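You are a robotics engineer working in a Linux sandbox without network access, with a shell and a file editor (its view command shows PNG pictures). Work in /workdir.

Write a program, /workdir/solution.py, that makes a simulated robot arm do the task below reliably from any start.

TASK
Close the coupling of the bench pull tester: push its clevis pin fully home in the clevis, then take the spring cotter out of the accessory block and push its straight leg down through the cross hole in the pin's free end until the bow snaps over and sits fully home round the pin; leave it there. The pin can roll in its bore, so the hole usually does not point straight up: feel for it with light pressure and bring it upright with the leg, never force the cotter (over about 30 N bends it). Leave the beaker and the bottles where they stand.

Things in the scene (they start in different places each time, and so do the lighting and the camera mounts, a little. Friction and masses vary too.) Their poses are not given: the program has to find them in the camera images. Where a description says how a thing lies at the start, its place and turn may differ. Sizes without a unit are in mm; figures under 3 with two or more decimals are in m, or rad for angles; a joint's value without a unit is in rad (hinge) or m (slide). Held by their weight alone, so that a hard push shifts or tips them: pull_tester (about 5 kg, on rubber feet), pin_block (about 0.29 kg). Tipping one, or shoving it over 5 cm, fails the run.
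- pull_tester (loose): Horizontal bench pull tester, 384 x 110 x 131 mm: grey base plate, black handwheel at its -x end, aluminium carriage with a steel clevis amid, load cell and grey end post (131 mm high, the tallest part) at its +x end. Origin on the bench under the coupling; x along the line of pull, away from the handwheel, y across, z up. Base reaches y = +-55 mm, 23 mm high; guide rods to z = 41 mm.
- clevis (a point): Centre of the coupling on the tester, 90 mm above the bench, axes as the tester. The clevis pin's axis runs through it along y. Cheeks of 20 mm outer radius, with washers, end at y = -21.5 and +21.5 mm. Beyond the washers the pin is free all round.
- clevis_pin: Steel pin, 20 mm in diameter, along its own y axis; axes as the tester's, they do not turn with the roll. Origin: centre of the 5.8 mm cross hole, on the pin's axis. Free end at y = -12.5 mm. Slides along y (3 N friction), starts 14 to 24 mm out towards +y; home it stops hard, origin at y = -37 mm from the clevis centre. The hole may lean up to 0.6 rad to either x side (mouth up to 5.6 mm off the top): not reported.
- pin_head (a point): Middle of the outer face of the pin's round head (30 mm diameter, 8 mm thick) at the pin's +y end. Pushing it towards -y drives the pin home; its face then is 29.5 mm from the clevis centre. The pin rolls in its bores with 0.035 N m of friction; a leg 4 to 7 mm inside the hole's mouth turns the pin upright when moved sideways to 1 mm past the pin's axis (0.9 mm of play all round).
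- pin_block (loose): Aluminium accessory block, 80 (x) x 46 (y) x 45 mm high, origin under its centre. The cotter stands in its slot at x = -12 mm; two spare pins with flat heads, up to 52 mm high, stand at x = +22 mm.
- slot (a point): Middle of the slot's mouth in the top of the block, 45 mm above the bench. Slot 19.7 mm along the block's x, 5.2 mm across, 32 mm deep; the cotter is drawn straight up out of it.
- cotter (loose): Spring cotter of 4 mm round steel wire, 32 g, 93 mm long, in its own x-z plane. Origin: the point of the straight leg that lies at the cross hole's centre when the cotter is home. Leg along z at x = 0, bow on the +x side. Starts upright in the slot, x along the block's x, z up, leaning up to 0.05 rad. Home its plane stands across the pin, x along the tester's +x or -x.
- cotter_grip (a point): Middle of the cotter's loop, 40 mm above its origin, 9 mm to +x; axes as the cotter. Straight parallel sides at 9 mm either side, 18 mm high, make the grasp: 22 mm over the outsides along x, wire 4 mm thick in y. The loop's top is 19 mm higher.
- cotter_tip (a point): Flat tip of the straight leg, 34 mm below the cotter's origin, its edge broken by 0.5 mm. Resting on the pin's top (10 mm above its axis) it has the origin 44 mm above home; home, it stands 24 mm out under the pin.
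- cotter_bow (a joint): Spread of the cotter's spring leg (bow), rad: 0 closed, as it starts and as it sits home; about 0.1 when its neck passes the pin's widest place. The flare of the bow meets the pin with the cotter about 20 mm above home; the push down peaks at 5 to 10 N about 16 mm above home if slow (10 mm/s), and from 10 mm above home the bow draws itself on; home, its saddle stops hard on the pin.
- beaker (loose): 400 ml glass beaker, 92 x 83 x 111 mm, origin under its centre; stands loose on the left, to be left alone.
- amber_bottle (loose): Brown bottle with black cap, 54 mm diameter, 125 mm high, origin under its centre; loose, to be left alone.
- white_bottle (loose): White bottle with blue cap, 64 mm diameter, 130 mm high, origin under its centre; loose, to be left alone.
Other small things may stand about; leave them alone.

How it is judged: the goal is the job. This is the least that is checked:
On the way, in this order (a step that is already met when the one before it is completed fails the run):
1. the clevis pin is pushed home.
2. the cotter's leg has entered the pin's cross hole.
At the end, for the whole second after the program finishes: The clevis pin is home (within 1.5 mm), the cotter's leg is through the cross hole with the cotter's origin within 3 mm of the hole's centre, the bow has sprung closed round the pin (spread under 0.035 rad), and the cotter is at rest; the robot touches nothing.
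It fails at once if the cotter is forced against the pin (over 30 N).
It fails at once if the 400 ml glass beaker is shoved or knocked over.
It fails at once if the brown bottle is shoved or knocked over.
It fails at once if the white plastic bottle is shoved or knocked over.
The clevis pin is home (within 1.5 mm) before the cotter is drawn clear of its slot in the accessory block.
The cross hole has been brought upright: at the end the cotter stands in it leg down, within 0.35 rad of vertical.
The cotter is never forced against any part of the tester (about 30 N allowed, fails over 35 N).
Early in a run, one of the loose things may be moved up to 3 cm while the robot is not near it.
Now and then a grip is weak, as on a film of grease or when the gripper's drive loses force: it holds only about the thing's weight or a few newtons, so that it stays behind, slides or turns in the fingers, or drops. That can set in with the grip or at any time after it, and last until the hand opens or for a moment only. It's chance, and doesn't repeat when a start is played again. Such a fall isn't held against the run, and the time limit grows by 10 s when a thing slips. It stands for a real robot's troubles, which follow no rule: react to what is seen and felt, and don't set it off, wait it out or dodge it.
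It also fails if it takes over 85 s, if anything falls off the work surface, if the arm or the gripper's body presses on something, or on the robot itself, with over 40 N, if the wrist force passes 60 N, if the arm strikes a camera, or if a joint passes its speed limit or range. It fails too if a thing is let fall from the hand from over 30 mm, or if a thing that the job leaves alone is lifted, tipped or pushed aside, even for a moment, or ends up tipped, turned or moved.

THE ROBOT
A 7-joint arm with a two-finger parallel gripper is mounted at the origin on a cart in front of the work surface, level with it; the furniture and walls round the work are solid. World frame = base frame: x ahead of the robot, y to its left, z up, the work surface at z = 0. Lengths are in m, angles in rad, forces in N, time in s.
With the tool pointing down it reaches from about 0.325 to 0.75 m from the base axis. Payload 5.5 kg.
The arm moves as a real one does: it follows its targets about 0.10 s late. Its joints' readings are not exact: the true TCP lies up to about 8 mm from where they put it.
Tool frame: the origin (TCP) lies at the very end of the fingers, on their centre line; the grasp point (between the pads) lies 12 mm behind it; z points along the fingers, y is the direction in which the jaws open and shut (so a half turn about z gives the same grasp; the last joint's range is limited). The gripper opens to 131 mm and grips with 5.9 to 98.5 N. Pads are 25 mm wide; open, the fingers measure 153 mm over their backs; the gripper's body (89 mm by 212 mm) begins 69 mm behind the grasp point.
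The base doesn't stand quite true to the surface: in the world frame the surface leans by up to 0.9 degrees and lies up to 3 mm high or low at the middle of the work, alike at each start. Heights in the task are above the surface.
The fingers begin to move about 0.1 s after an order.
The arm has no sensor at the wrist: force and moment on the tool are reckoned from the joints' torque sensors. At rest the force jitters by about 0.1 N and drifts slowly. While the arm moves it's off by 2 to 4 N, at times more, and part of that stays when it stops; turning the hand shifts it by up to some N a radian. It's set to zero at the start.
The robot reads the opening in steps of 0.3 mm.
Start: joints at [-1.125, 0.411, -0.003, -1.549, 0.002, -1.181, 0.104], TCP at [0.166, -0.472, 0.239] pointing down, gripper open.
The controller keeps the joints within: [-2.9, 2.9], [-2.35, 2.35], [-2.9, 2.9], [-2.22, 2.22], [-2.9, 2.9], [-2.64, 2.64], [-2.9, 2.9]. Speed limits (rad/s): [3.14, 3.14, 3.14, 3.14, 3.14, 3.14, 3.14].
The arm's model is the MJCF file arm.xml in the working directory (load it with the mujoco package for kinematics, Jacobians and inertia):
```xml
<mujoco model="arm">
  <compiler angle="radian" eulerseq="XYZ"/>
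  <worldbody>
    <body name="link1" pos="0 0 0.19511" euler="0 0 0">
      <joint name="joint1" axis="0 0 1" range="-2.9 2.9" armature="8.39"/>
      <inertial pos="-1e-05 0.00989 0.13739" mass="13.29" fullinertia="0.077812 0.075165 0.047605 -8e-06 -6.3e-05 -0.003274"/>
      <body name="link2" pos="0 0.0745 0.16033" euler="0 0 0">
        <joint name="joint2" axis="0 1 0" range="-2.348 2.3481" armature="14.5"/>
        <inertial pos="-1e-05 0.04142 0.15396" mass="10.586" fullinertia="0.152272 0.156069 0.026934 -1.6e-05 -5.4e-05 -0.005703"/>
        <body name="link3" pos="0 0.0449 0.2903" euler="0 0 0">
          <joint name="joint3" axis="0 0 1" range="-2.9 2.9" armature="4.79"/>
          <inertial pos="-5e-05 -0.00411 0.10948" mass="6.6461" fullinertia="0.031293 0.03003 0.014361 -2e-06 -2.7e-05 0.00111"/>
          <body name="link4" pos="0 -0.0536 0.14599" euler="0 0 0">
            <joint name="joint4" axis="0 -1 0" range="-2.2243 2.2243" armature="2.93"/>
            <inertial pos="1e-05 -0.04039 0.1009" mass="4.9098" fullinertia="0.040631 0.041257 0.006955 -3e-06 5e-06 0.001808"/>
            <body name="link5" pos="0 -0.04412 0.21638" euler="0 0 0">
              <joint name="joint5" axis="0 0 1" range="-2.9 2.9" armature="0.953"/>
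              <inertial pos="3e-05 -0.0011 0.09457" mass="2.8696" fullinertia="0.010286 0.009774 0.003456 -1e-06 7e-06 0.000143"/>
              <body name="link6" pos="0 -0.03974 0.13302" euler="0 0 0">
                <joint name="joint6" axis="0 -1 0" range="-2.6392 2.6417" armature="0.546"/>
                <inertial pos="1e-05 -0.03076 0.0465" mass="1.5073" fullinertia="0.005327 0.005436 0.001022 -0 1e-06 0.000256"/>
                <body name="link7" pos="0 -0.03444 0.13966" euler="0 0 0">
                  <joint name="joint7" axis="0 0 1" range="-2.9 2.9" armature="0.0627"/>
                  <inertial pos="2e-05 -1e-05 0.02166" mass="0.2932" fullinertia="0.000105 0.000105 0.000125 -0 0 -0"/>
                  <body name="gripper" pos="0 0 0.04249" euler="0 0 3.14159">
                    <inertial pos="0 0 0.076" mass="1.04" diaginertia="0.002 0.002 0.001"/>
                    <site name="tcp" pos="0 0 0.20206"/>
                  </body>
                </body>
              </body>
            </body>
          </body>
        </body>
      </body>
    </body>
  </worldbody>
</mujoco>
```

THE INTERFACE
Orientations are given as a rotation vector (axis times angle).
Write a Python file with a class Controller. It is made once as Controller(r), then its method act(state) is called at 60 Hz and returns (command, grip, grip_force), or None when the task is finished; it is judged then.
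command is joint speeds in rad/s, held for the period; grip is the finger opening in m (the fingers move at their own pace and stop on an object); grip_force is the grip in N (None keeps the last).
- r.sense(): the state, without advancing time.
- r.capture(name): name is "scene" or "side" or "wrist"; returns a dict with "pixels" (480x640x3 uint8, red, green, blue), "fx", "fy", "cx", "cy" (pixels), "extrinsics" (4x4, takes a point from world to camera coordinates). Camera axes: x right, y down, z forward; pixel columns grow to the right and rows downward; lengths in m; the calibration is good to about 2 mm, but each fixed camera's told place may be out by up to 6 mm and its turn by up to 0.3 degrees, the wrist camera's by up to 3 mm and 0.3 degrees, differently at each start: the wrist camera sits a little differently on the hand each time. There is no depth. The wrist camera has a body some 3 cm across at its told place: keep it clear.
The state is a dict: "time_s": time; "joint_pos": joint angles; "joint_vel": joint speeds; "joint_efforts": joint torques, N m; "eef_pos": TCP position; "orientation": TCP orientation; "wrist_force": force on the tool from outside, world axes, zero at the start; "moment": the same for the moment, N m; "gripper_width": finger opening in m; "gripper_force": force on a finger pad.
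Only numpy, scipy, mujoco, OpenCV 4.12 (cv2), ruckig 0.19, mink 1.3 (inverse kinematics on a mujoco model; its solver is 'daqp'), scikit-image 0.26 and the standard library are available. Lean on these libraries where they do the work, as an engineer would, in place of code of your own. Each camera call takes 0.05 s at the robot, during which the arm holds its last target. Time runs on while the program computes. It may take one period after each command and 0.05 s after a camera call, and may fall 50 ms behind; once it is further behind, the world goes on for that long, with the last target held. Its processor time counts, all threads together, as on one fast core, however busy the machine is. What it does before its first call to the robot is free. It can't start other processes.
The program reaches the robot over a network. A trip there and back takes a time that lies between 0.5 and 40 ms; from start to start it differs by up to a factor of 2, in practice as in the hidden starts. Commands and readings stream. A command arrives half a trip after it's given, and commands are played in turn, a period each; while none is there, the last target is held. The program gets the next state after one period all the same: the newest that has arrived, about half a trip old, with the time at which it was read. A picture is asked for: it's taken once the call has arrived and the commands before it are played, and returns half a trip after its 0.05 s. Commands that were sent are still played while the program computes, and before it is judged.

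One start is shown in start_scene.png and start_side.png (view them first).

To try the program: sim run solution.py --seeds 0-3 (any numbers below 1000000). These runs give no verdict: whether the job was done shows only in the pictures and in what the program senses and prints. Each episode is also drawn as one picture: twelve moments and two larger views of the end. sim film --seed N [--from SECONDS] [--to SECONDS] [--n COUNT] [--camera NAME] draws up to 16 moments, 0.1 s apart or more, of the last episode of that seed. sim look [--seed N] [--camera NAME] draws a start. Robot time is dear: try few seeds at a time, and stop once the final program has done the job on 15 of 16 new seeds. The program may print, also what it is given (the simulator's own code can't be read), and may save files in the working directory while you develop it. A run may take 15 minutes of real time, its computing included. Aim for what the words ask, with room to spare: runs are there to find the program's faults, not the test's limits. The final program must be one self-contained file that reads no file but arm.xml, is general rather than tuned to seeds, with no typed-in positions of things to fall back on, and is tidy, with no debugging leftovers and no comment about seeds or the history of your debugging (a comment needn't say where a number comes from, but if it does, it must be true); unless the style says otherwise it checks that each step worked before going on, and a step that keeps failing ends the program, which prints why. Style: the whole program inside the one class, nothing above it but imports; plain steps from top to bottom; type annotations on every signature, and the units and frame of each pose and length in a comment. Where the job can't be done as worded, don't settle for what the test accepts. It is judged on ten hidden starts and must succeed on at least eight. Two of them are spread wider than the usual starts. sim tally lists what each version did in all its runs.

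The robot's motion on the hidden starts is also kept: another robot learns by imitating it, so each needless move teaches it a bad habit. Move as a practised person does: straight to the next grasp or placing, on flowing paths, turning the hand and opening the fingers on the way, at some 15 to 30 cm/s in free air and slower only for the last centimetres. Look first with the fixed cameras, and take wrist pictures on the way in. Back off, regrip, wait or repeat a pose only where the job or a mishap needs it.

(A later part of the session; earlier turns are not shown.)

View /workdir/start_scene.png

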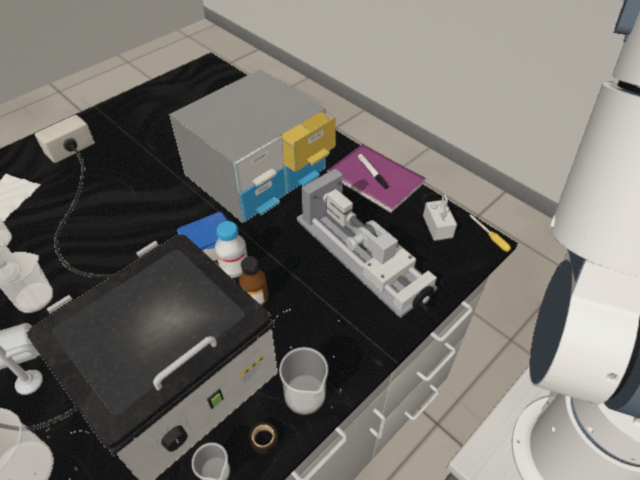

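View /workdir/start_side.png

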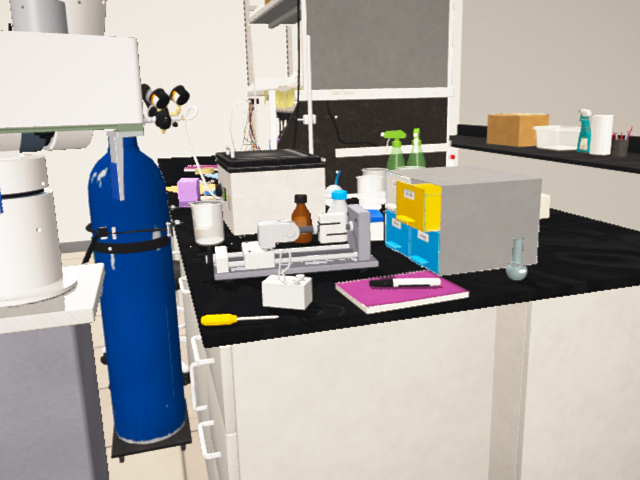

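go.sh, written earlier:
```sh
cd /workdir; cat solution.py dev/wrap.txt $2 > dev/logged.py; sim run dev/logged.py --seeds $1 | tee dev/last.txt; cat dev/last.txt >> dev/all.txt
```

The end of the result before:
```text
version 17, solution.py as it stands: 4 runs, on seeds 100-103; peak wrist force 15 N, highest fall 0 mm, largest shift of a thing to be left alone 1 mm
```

```bash
cd /workdir; sim run solution.py --seeds 104-109 | grep -v printed; sim tally | tail -1
```

```text
seed 104: ran (22.37 s, 0.52 s of it while the program computed)
  peaks (forces smoothed over 0.04 s; joint_speed as a share of its limit): {'wrist_N': 14.13, 'joint_speed': 0.35}
    Done: the pin is home and the cotter sits home round it.
seed 105: ran (20.47 s, 0.36 s of it while the program computed)
  peaks (forces smoothed over 0.04 s; joint_speed as a share of its limit): {'wrist_N': 15.49, 'joint_speed': 0.23}
    Done: the pin is home and the cotter sits home round it.
seed 106: ran (19.63 s, 0.43 s of it while the program computed)
  peaks (forces smoothed over 0.04 s; joint_speed as a share of its limit): {'wrist_N': 13.2, 'joint_speed': 0.23}
    Done: the pin is home and the cotter sits home round it.
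seed 107: ran (19.44 s, 0.6 s of it while the program computed)
  peaks (forces smoothed over 0.04 s; joint_speed as a share of its limit): {'wrist_N': 14.91, 'joint_speed': 0.45}
    Done: the pin is home and the cotter sits home round it.
seed 108: ran (27.46 s, 0.82 s of it while the program computed)
  peaks (forces smoothed over 0.04 s; joint_speed as a share of its limit): {'wrist_N': 13.91, 'joint_speed': 0.38}
    Done: the pin is home and the cotter sits home round it.
seed 109: ran (20.61 s, 0.46 s of it while the program computed)
  peaks (forces smoothed over 0.04 s; joint_speed as a share of its limit): {'wrist_N': 12.85, 'joint_speed': 0.51}
    Done: the pin is home and the cotter sits home round it.
seed 104 drawn, picture: /workdir/pics/film_61_104.png
seed 105 drawn, picture: /workdir/pics/film_61_105.png
seed 106 drawn, picture: /workdir/pics/film_61_106.png
seed 107 drawn, picture: /workdir/pics/film_61_107.png
seed 108 drawn, picture: /workdir/pics/film_61_108.png
seed 109 drawn, picture: /workdir/pics/film_61_109.png
6 run
version 17, solution.py as it stands: 10 runs, on seeds 100-109; peak wrist force 16 N, highest fall 2 mm, largest shift of a thing to be left alone 4 mm
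```

```bash
cd /workdir; sim run solution.py --seeds 110-115 | grep -v printed; sim tally | tail -1; python - <<'E'
import cv2,glob,numpy as np
T=[]
for k in range(100,116):
    a=cv2.imread(sorted(glob.glob(f'pics/film_*_{k}.png'))[-1])
    w=cv2.resize(a[675+180:675+340,230:390],None,fx=1.5,fy=1.5,interpolation=cv2.INTER_CUBIC)
    s=cv2.resize(a[675+165:675+285,600+215:600+335],None,fx=2,fy=2,interpolation=cv2.INTER_CUBIC)
    t=np.hstack([w,s]);cv2.putText(t,str(k),(3,16),0,.6,(0,255,255),2);T.append(t)
cv2.imwrite('pics/a.png',np.vstack([np.hstack(T[i:i+4]) for i in range(0,16,4)]))
E
```

View /workdir/pics/a.png

View /workdir/pics/film_61_108.png

```text
seed 110: ran (26.21 s, 0.94 s of it while the program computed)
  peaks (forces smoothed over 0.04 s; joint_speed as a share of its limit): {'wrist_N': 2.93, 'joint_speed': 0.38}
    Stopped: the fingers get no firm hold of the cotter's loop
seed 111: ran (22.2 s, 0.51 s of it while the program computed)
  peaks (forces smoothed over 0.04 s; joint_speed as a share of its limit): {'wrist_N': 14.45, 'joint_speed': 0.21}
    Done: the pin is home and the cotter sits home round it.
seed 112: ran (19.04 s, 0.51 s of it while the program computed)
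  peaks (forces smoothed over 0.04 s; joint_speed as a share of its limit): {'wrist_N': 13.84, 'joint_speed': 0.54}
    Done: the pin is home and the cotter sits home round it.
seed 113: ran (19.54 s, 0.56 s of it while the program computed)
  peaks (forces smoothed over 0.04 s; joint_speed as a share of its limit): {'wrist_N': 13.18, 'joint_speed': 0.29}
    Done: the pin is home and the cotter sits home round it.
seed 114: ran (31.42 s, 1.12 s of it while the program computed)
  peaks (forces smoothed over 0.04 s; joint_speed as a share of its limit): {'wrist_N': 13.51, 'joint_speed': 0.22}
    Done: the pin is home and the cotter sits home round it.
seed 115: ran (21.22 s, 0.6 s of it while the program computed)
  peaks (forces smoothed over 0.04 s; joint_speed as a share of its limit): {'wrist_N': 12.53, 'joint_speed': 0.2}
    Done: the pin is home and the cotter sits home round it.
seed 110 drawn, picture: /workdir/pics/film_67_110.png
seed 111 drawn, picture: /workdir/pics/film_67_111.png
seed 112 drawn, picture: /workdir/pics/film_67_112.png
seed 113 drawn, picture: /workdir/pics/film_67_113.png
seed 114 drawn, picture: /workdir/pics/film_67_114.png
seed 115 drawn, picture: /workdir/pics/film_67_115.png
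6 run
version 17, solution.py as it stands: 16 runs, on seeds 100-115; peak wrist force 16 N, highest fall 10 mm, largest shift of a thing to be left alone 14 mm
```

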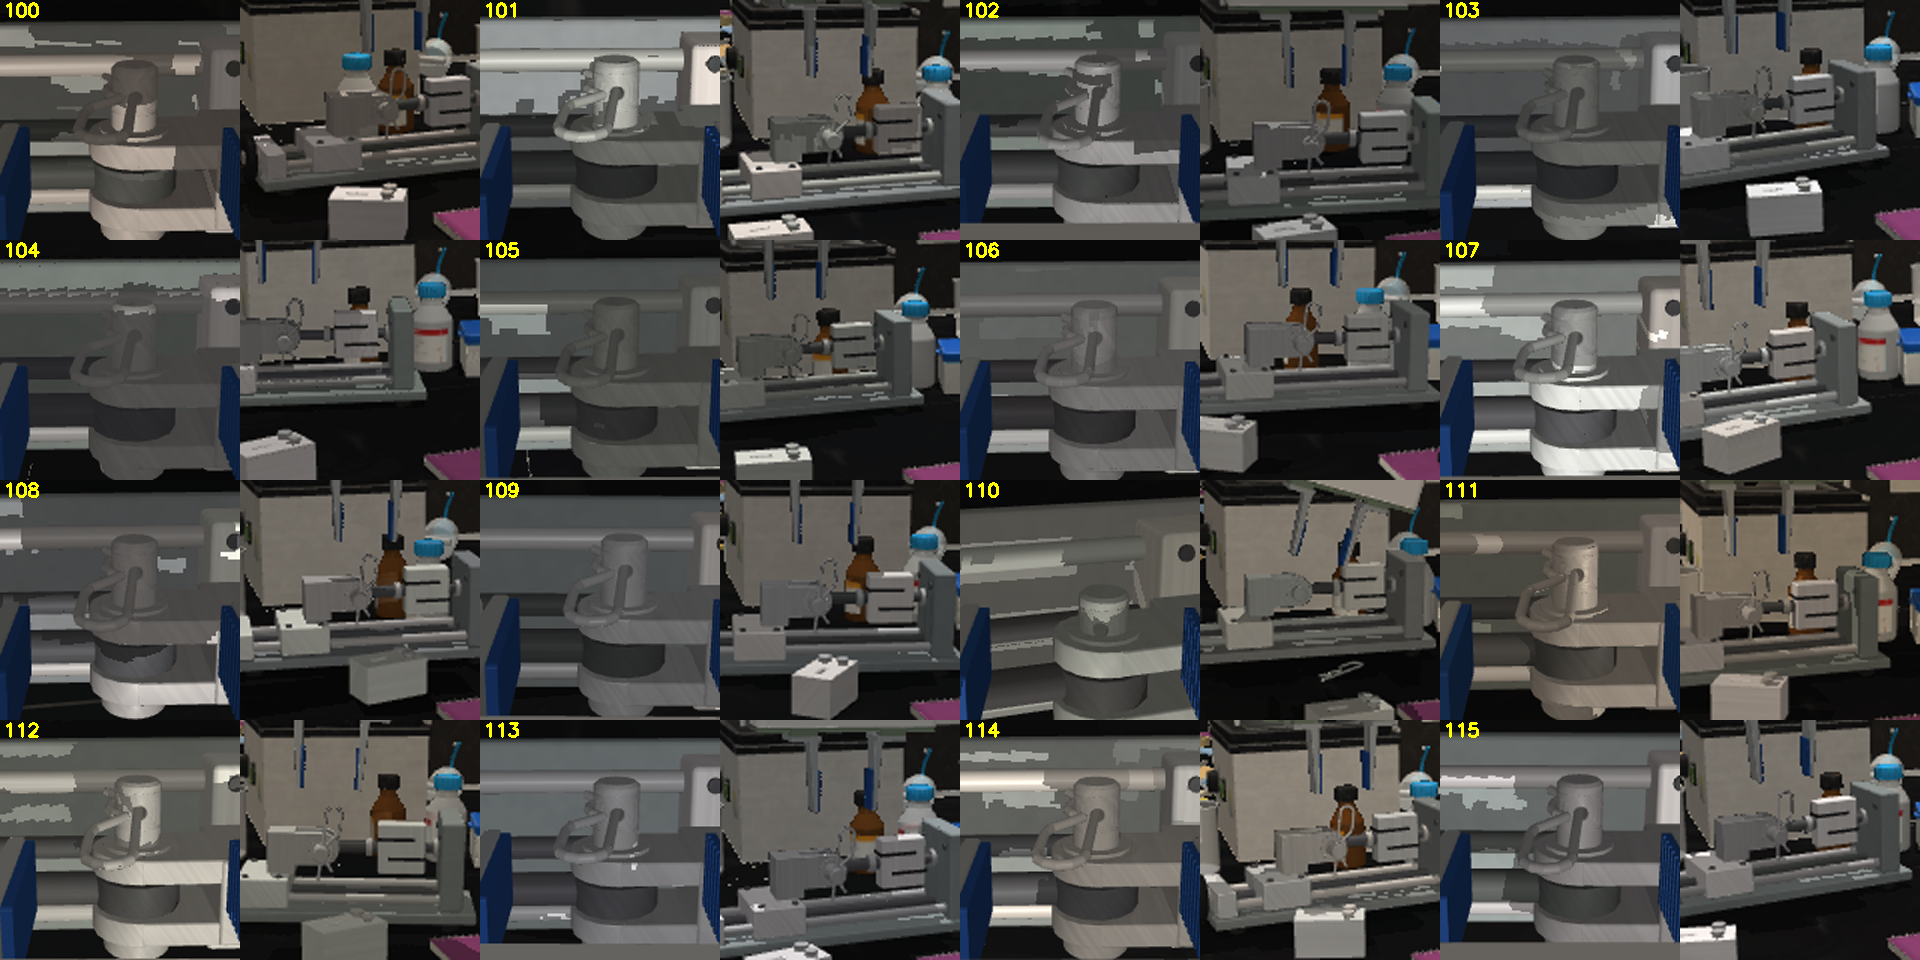

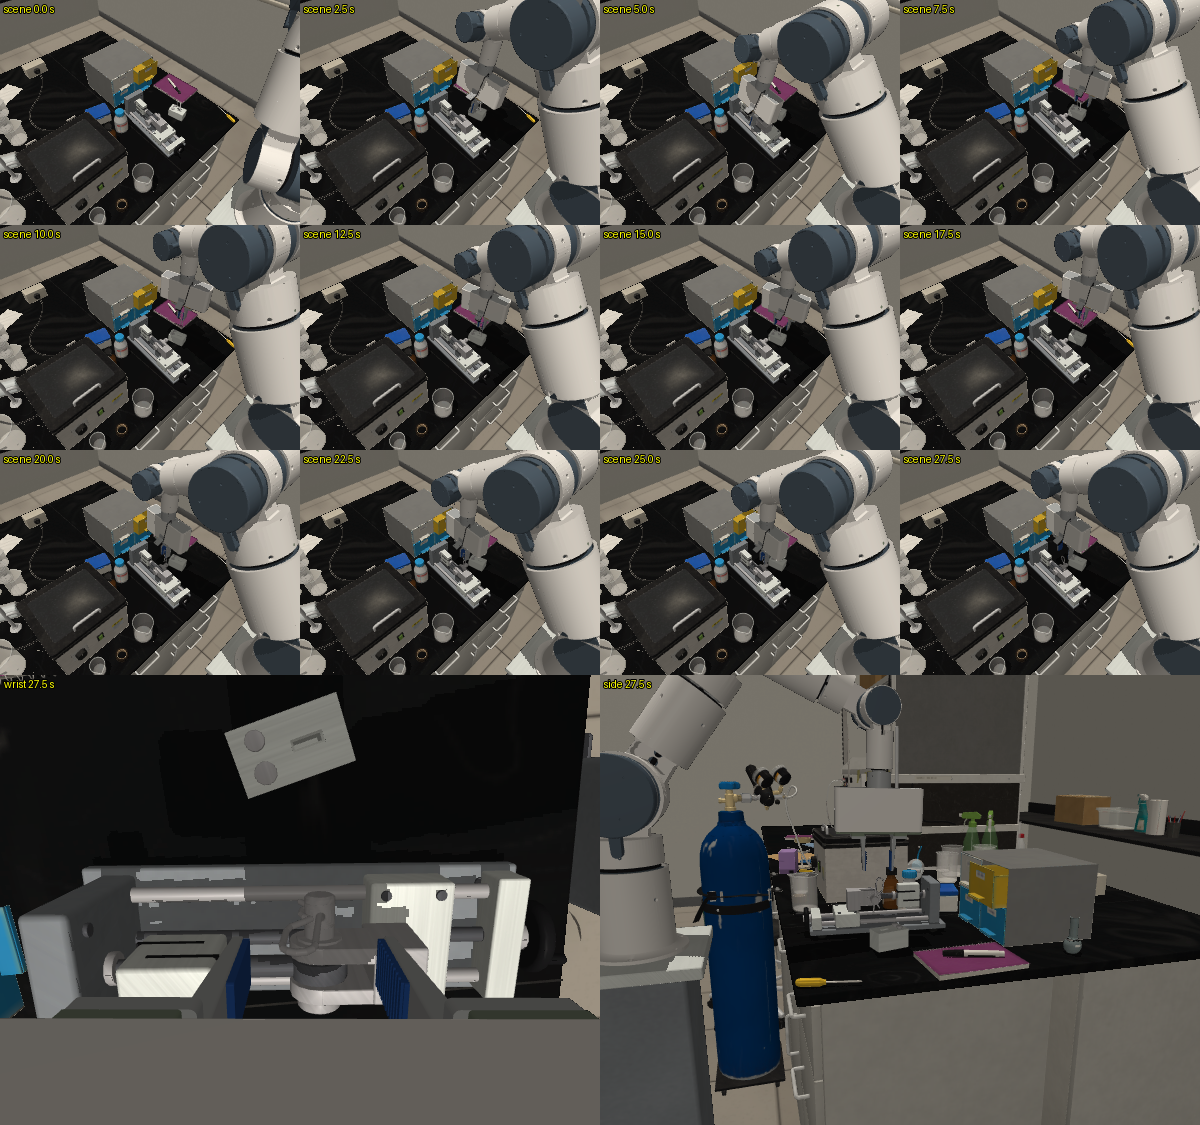

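View /workdir/pics/film_67_110.png

```bash
cd /workdir; sim film --seed 114 --n 16 --from 7 --to 23 --camera wrist; sim film --seed 110 --n 16 --from 2.5 --to 17.5 --camera wrist; for k in 110 111 114 115; do sim film --seed $k --n 4 --from 0 --to 21 --camera scene; done
```

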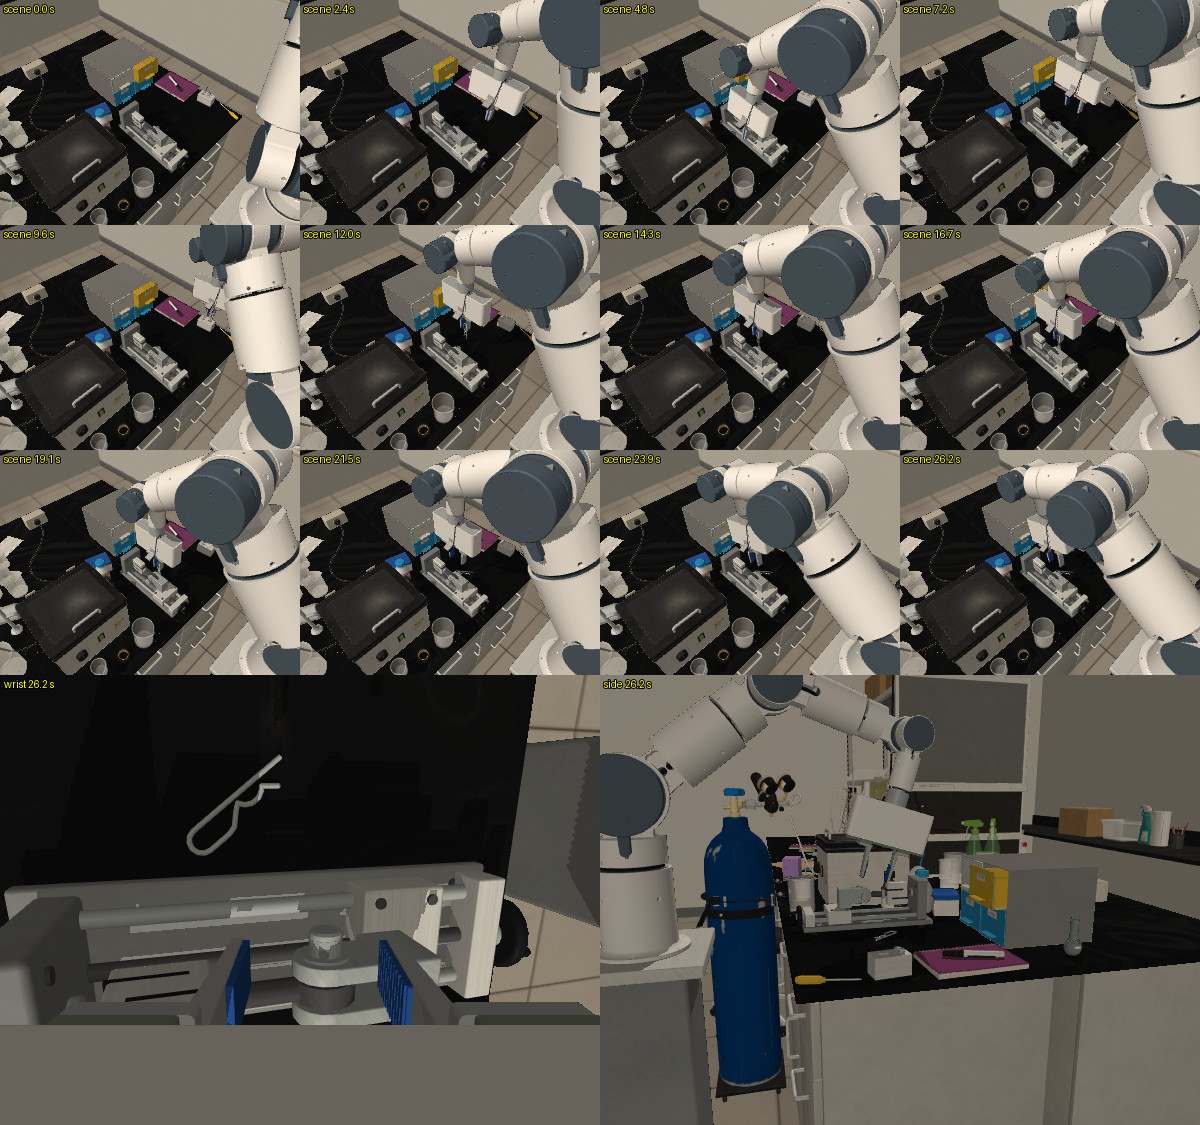

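```text
picture: /workdir/pics/part_3_114.png
picture: /workdir/pics/part_4_110.png
picture: /workdir/pics/part_5_110.png
picture: /workdir/pics/part_6_111.png
picture: /workdir/pics/part_7_114.png
picture: /workdir/pics/part_8_115.png
```

View /workdir/pics/part_4_110.png

View /workdir/pics/part_3_114.png

```bash
cd /workdir; cp solution.py dev/v17.py; cat > dev/t_push.txt <<'E'

class Controller(Controller):
    def job(s):
        s.survey(); yield from s.push_pin(); s.say('home')
E
bash dev/go.sh 110 dev/t_push.txt; cd dev; python show.py 110
```

View /workdir/pics/a.png

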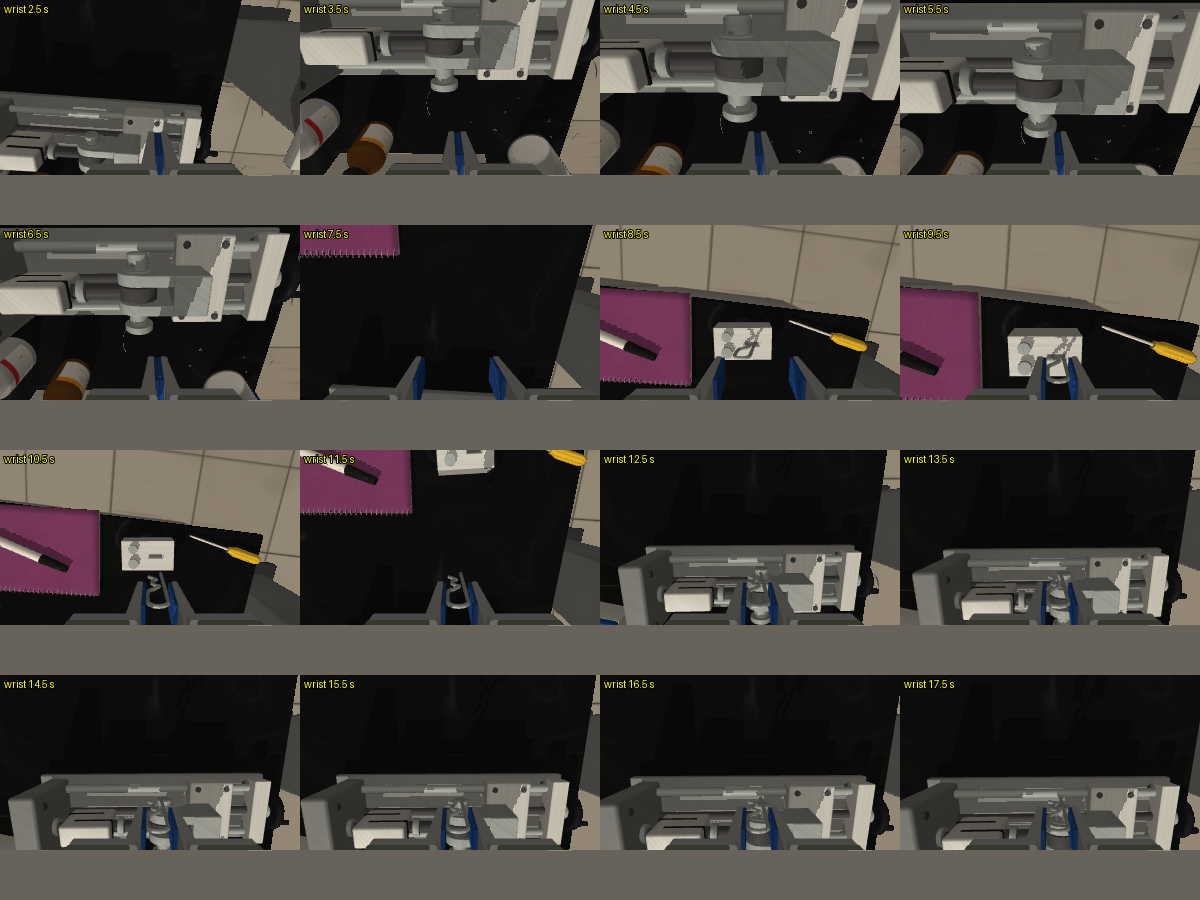

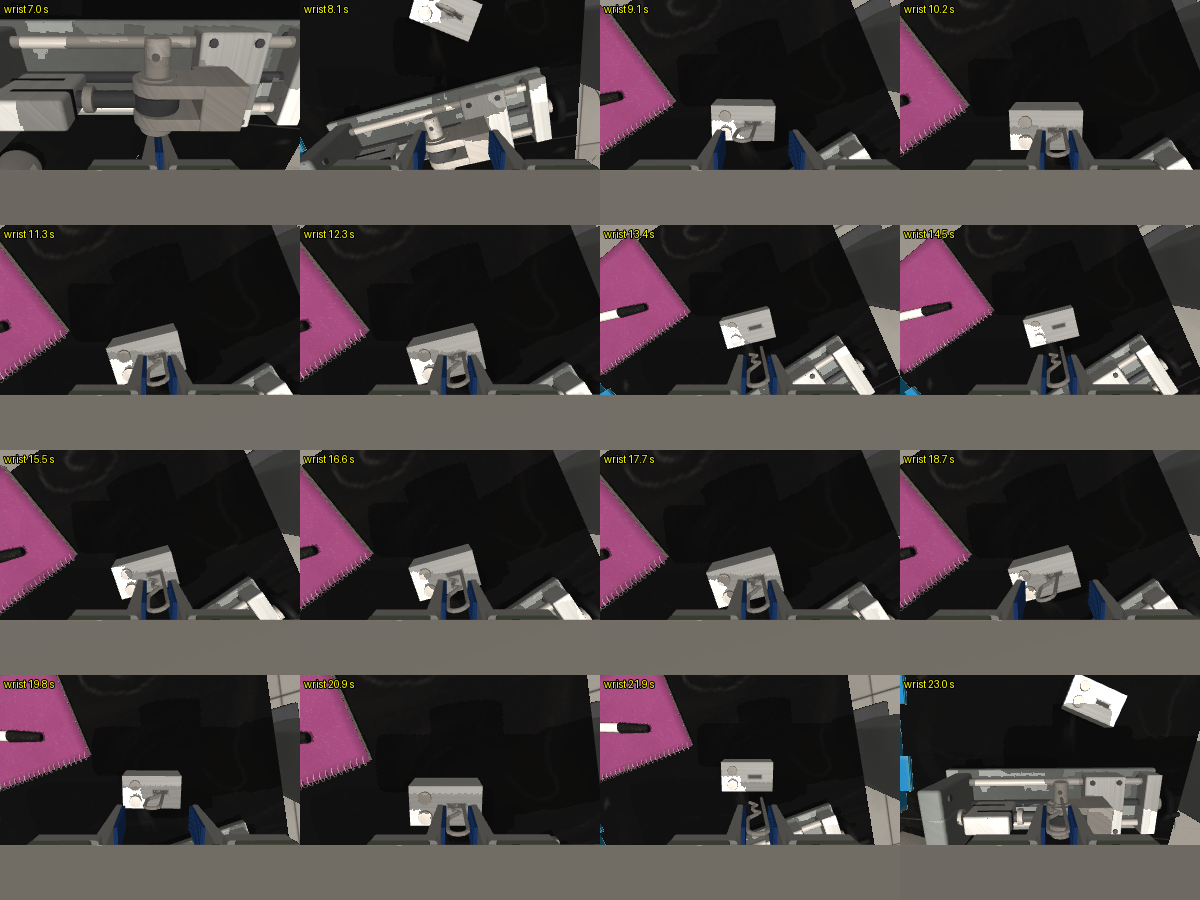

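```text
seed 110: ran (7.62 s, 0.25 s of it while the program computed)
  peaks (forces smoothed over 0.04 s; joint_speed as a share of its limit): {'wrist_N': 3.38, 'joint_speed': 0.23}
  printed:
    3.09 tester 0.90 [-1.36  9.52  1.78  0.48  0.71 -0.24]
    5.68 tester 0.87 [ 14.97 -20.28   0.17   0.08   0.01  -0.06]
    5.68 hole lean 0.736 out 0.10 m 0.65 tcp [-15.12  54.36  89.59]
    6.31 home
    LOG /workdir/data/run_16823355.pkl
seed 110 drawn, picture: /workdir/pics/film_68_110.png
1 run
```

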